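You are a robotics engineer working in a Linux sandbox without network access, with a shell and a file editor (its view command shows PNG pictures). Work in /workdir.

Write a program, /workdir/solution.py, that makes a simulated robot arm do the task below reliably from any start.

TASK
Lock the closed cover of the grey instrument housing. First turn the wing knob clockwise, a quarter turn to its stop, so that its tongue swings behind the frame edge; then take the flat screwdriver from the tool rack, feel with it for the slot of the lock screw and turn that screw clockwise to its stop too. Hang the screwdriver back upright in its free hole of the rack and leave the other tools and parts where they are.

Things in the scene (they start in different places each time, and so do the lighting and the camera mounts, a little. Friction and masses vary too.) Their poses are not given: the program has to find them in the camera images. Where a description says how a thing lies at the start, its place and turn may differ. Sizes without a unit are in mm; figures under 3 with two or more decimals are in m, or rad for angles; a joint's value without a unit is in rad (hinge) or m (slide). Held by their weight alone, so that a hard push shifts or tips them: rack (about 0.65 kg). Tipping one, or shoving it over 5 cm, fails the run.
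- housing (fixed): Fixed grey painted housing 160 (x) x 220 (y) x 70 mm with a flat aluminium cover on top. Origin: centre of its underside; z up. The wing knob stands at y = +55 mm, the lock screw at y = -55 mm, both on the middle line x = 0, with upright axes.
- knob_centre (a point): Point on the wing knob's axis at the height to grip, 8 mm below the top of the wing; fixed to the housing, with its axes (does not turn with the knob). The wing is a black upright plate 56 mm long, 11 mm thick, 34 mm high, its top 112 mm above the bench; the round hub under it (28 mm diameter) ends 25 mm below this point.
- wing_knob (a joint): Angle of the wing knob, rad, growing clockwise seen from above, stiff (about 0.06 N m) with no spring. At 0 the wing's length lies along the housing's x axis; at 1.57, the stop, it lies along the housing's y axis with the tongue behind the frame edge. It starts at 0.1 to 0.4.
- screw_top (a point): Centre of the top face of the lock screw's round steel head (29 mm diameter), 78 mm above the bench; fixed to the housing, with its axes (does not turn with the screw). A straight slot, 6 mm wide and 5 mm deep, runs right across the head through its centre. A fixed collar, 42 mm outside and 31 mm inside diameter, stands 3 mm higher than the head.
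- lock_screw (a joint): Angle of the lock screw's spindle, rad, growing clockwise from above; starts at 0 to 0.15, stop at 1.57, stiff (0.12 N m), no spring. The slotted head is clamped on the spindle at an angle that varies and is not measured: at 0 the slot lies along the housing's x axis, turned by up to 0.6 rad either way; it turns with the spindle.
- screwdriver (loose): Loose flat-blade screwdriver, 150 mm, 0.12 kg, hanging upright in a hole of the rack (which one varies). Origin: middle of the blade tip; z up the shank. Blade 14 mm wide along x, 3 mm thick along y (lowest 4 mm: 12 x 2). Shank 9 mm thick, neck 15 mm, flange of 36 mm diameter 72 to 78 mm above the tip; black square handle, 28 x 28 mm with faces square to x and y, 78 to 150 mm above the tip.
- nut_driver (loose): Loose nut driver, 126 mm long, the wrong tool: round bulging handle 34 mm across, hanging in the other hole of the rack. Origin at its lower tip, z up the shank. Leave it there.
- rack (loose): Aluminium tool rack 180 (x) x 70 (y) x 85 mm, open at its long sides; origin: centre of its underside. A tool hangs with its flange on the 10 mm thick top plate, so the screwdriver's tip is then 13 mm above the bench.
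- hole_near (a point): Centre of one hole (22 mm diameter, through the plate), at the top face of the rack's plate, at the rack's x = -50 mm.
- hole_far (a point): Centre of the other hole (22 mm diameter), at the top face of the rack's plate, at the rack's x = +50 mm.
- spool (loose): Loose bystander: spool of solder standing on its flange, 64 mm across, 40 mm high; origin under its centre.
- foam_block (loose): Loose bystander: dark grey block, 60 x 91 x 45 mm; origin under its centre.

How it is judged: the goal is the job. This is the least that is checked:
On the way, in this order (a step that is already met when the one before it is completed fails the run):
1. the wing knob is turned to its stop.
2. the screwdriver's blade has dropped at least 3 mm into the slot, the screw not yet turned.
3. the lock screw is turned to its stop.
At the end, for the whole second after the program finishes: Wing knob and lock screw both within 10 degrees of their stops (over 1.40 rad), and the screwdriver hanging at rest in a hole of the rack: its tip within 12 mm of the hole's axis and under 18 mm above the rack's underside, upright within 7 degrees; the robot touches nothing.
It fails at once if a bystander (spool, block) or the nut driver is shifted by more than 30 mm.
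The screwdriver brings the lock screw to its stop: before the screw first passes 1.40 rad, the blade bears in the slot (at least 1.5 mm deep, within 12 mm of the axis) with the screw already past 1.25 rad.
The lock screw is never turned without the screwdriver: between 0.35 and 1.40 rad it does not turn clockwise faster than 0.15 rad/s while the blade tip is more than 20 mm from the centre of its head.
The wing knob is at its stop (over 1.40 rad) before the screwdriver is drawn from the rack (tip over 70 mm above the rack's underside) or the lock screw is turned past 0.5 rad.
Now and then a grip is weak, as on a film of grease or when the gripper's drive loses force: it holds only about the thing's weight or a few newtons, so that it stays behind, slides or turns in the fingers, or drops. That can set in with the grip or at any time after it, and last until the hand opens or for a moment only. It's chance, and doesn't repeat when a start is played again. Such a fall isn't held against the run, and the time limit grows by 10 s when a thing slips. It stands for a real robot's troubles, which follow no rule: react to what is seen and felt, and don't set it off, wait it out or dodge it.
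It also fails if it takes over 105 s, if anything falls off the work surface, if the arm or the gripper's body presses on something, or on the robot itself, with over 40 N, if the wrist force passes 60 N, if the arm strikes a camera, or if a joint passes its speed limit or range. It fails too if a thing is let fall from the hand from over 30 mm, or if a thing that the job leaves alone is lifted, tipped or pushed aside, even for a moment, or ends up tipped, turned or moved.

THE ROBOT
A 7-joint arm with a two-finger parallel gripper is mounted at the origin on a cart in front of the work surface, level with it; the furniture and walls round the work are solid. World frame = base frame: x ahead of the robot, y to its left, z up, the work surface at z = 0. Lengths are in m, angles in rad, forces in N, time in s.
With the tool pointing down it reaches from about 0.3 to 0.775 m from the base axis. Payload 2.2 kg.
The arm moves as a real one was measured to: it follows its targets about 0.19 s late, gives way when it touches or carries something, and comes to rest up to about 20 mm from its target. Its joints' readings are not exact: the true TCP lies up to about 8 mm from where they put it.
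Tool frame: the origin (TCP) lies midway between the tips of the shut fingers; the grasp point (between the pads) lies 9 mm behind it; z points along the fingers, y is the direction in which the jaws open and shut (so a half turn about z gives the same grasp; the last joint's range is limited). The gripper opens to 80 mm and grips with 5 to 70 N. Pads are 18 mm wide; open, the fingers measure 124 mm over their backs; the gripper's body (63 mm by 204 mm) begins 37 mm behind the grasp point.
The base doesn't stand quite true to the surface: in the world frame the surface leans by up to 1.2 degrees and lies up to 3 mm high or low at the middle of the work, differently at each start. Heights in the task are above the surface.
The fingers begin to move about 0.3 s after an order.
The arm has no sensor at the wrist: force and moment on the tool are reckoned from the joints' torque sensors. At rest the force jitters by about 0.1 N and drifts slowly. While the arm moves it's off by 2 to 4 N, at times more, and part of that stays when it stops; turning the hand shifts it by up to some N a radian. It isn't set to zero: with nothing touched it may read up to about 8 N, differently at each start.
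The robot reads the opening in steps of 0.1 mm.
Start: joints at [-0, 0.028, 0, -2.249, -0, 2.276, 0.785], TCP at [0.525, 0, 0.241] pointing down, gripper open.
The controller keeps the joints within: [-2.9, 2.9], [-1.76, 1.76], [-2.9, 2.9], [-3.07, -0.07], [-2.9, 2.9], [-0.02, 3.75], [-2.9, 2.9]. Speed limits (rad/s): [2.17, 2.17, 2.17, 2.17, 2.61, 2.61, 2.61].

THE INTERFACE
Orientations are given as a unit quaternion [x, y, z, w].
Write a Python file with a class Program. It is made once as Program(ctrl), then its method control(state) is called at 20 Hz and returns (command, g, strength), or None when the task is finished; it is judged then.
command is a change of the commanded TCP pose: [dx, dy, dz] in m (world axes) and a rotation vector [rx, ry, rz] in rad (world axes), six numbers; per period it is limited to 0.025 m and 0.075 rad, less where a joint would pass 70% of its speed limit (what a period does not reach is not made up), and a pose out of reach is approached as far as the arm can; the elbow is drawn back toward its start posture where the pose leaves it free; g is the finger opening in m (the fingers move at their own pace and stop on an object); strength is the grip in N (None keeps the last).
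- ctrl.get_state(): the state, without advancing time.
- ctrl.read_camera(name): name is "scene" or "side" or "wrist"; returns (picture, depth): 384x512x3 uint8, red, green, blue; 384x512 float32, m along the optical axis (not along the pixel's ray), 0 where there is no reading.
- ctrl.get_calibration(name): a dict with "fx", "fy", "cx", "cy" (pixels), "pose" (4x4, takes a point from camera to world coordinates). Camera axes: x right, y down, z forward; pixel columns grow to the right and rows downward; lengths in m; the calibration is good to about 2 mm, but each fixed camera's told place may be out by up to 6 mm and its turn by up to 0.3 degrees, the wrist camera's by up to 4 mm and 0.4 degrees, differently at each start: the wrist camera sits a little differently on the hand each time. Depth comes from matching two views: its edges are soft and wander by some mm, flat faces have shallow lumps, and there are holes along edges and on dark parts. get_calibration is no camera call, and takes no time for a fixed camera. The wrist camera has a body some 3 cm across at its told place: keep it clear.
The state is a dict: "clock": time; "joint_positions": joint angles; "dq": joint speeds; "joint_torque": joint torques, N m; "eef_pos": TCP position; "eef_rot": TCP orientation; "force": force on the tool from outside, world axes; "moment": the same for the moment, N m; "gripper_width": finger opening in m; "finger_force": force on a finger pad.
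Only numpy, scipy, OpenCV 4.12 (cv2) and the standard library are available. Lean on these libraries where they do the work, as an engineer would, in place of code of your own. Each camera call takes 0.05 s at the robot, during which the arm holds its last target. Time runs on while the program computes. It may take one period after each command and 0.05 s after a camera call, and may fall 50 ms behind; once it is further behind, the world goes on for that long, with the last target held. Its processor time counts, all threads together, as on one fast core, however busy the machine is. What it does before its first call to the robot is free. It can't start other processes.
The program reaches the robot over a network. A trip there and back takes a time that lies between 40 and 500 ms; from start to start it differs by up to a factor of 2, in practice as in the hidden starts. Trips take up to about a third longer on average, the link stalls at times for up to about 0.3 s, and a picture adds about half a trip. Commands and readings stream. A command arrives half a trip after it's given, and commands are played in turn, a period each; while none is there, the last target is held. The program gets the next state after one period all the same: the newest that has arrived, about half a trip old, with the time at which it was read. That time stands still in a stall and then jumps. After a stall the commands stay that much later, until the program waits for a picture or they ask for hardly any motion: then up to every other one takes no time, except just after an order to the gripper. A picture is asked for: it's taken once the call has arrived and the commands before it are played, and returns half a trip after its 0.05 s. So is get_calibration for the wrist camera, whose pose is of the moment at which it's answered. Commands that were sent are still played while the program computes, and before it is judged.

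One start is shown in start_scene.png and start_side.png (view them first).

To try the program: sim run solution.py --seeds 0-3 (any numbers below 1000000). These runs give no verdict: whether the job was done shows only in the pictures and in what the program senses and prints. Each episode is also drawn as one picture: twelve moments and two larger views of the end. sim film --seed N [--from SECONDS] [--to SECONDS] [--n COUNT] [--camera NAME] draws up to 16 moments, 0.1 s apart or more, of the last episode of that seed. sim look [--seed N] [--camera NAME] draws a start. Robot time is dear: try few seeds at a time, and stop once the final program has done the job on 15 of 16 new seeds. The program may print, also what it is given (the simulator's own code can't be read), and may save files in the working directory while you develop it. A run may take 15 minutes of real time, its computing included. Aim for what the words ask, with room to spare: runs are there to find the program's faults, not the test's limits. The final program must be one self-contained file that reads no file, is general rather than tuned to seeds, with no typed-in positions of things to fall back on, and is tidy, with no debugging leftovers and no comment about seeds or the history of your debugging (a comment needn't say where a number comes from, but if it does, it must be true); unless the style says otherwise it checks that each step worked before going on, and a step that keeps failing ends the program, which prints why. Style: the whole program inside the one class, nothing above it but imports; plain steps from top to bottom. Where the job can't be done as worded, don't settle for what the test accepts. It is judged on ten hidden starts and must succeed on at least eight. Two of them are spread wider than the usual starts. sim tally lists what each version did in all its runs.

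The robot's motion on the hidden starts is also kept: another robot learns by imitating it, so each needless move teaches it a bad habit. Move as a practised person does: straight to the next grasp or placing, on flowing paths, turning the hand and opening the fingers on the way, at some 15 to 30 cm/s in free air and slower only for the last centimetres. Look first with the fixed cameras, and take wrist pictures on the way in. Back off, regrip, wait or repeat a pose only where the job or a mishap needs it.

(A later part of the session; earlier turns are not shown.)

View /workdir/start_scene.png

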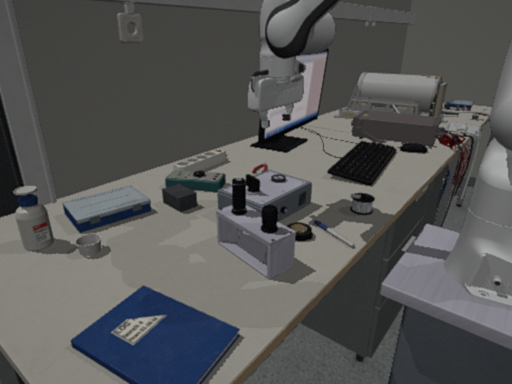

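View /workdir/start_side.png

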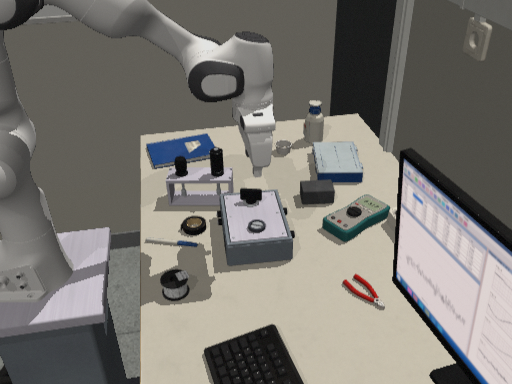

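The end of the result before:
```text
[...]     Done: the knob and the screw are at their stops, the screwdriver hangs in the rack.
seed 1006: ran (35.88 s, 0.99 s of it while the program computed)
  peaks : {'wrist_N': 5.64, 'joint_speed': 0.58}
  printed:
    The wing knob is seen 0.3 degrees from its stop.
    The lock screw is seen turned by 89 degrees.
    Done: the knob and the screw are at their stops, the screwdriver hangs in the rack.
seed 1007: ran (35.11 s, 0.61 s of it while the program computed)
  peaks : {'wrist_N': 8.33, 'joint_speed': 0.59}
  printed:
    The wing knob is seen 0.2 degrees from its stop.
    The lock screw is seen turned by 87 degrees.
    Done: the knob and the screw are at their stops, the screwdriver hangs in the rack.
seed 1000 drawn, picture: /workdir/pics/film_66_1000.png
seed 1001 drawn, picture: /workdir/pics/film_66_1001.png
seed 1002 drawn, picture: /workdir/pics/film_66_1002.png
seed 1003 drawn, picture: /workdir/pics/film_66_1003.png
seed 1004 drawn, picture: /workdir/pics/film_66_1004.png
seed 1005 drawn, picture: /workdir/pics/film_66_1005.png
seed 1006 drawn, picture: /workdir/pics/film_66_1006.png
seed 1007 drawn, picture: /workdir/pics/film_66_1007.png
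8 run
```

```bash
cd /workdir; sim run solution.py --seeds 1008-1015 | sed 's/(forces smoothed.*limit)//' | grep -v 'drawn\|printed'; sim tally | tail -5; python3 - <<'E'
import cv2,glob,numpy as np
t=[cv2.resize(cv2.imread(glob.glob('pics/film_*_%d.png'%s)[0])[675:,600:][60:400,80:500],None,fx=1.15,fy=1.15) for s in range(1000,1016)]
cv2.imwrite('a.png',np.vstack([np.hstack(t[k:k+4]) for k in range(0,16,4)]))
E
```

View /workdir/a.png

```text
seed 1008: ran (35.9 s, 0.64 s of it while the program computed)
  peaks : {'wrist_N': 5.49, 'joint_speed': 0.45}
    The wing knob is seen 0.2 degrees from its stop.
    The lock screw is seen turned by 84 degrees.
    Done: the knob and the screw are at their stops, the screwdriver hangs in the rack.
seed 1009: ran (32.45 s, 0.62 s of it while the program computed)
  peaks : {'wrist_N': 6.6, 'joint_speed': 0.38}
    The wing knob is seen 0.6 degrees from its stop.
    The lock screw is seen turned by 89 degrees.
    Done: the knob and the screw are at their stops, the screwdriver hangs in the rack.
seed 1010: ran (40.29 s, 0.62 s of it while the program computed)
  peaks : {'wrist_N': 6.96, 'joint_speed': 0.38}
    The wing knob is seen 0.1 degrees from its stop.
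    The screwdriver slipped out of the fingers.
    The lock screw is seen turned by 90 degrees.
    Done: the knob and the screw are at their stops, the screwdriver hangs in the rack.
seed 1011: ran (35.85 s, 0.62 s of it while the program computed)
  peaks : {'wrist_N': 6.98, 'joint_speed': 0.65}
    The wing knob is seen 0.6 degrees from its stop.
    The lock screw is seen turned by 85 degrees.
    Done: the knob and the screw are at their stops, the screwdriver hangs in the rack.
seed 1012: ran (35.08 s, 0.87 s of it while the program computed)
  peaks : {'wrist_N': 5.65, 'joint_speed': 0.54}
    The wing knob is seen 0.1 degrees from its stop.
    The lock screw is seen turned by 88 degrees.
    Done: the knob and the screw are at their stops, the screwdriver hangs in the rack.
seed 1013: ran (33.97 s, 0.6 s of it while the program computed)
  peaks : {'wrist_N': 6.62, 'joint_speed': 0.55}
    The wing knob is seen 0.4 degrees from its stop.
    The lock screw is seen turned by 87 degrees.
    Done: the knob and the screw are at their stops, the screwdriver hangs in the rack.
seed 1014: ran (31.52 s, 0.6 s of it while the program computed)
  peaks : {'wrist_N': 5.77, 'joint_speed': 0.37}
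    The wing knob is seen 0.1 degrees from its stop.
    The lock screw is seen turned by 84 degrees.
    Done: the knob and the screw are at their stops, the screwdriver hangs in the rack.
seed 1015: ran (38.06 s, 0.56 s of it while the program computed)
  peaks : {'wrist_N': 8.42, 'joint_speed': 0.59}
    The wing knob is seen 0.5 degrees from its stop.
    The lock screw is seen turned by 83 degrees.
    Done: the knob and the screw are at their stops, the screwdriver hangs in the rack.
8 run
version 11, dev.py: 4 runs, on seeds 14-17; peak wrist force 23 N, highest fall 221 mm, largest shift of a thing to be left alone 3 mm
version 12, dev.py: 4 runs, on seeds 17-20; peak wrist force 6 N, highest fall 117 mm, largest shift of a thing to be left alone 0 mm
version 13, dev.py: 2 runs, on seeds 21-22; peak wrist force 7 N, highest fall 0 mm, largest shift of a thing to be left alone 0 mm
version 14, dev.py: 4 runs, on seeds 23-26; peak wrist force 7 N, highest fall 0 mm, largest shift of a thing to be left alone 0 mm
version 15, solution.py as it stands: 16 runs, on seeds 1000-1015; peak wrist force 10 N, highest fall 0 mm, largest shift of a thing to be left alone 0 mm
```

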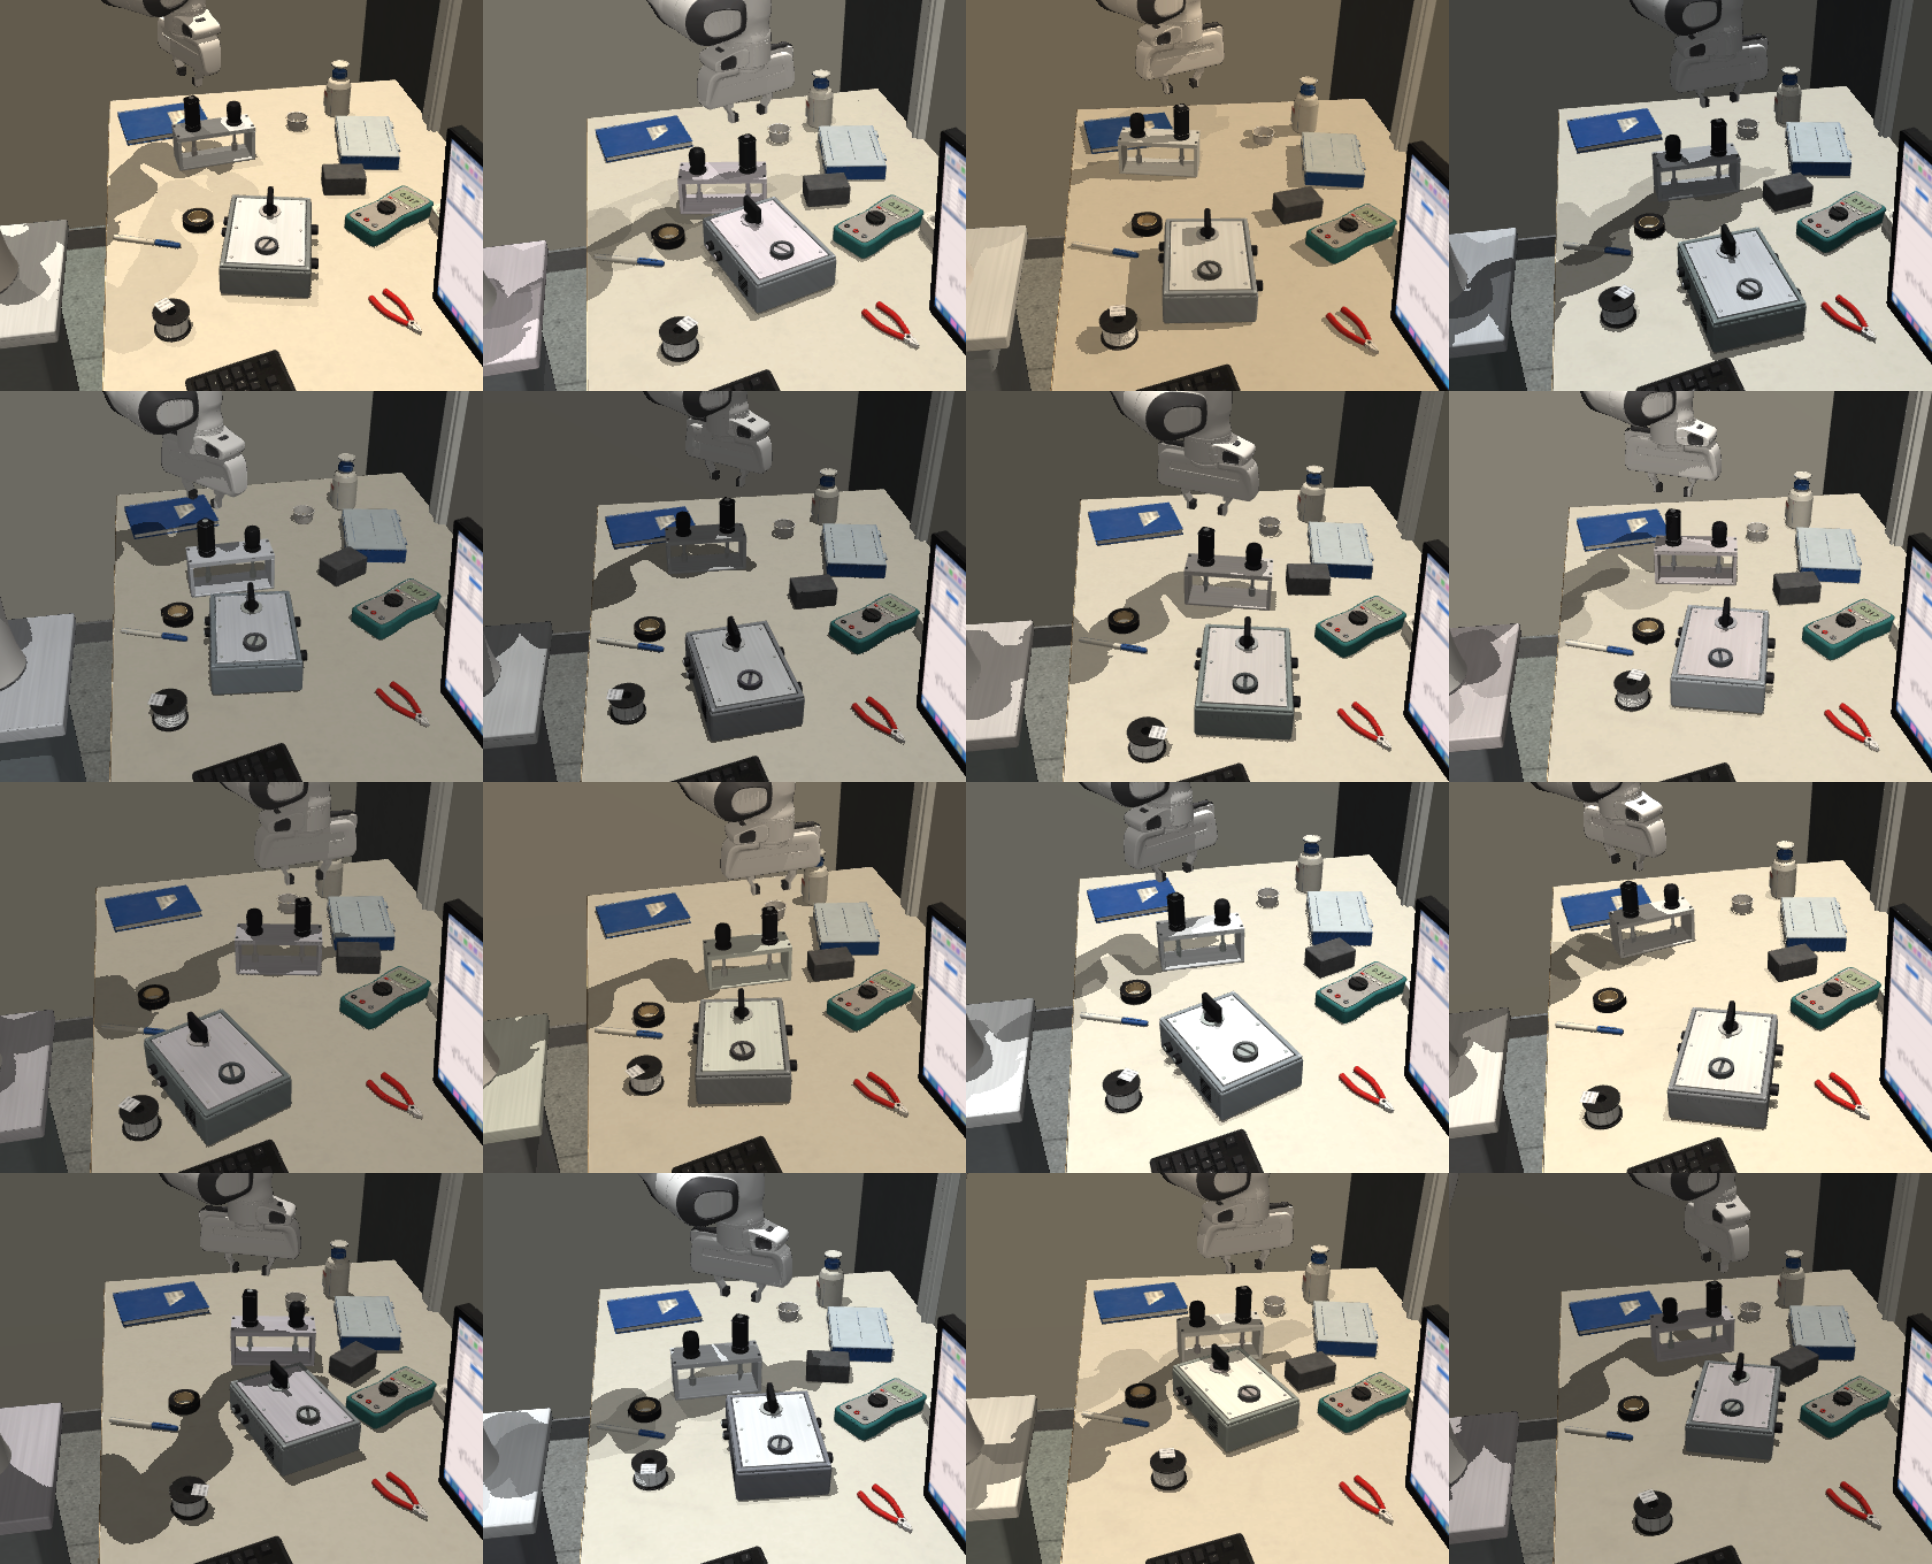

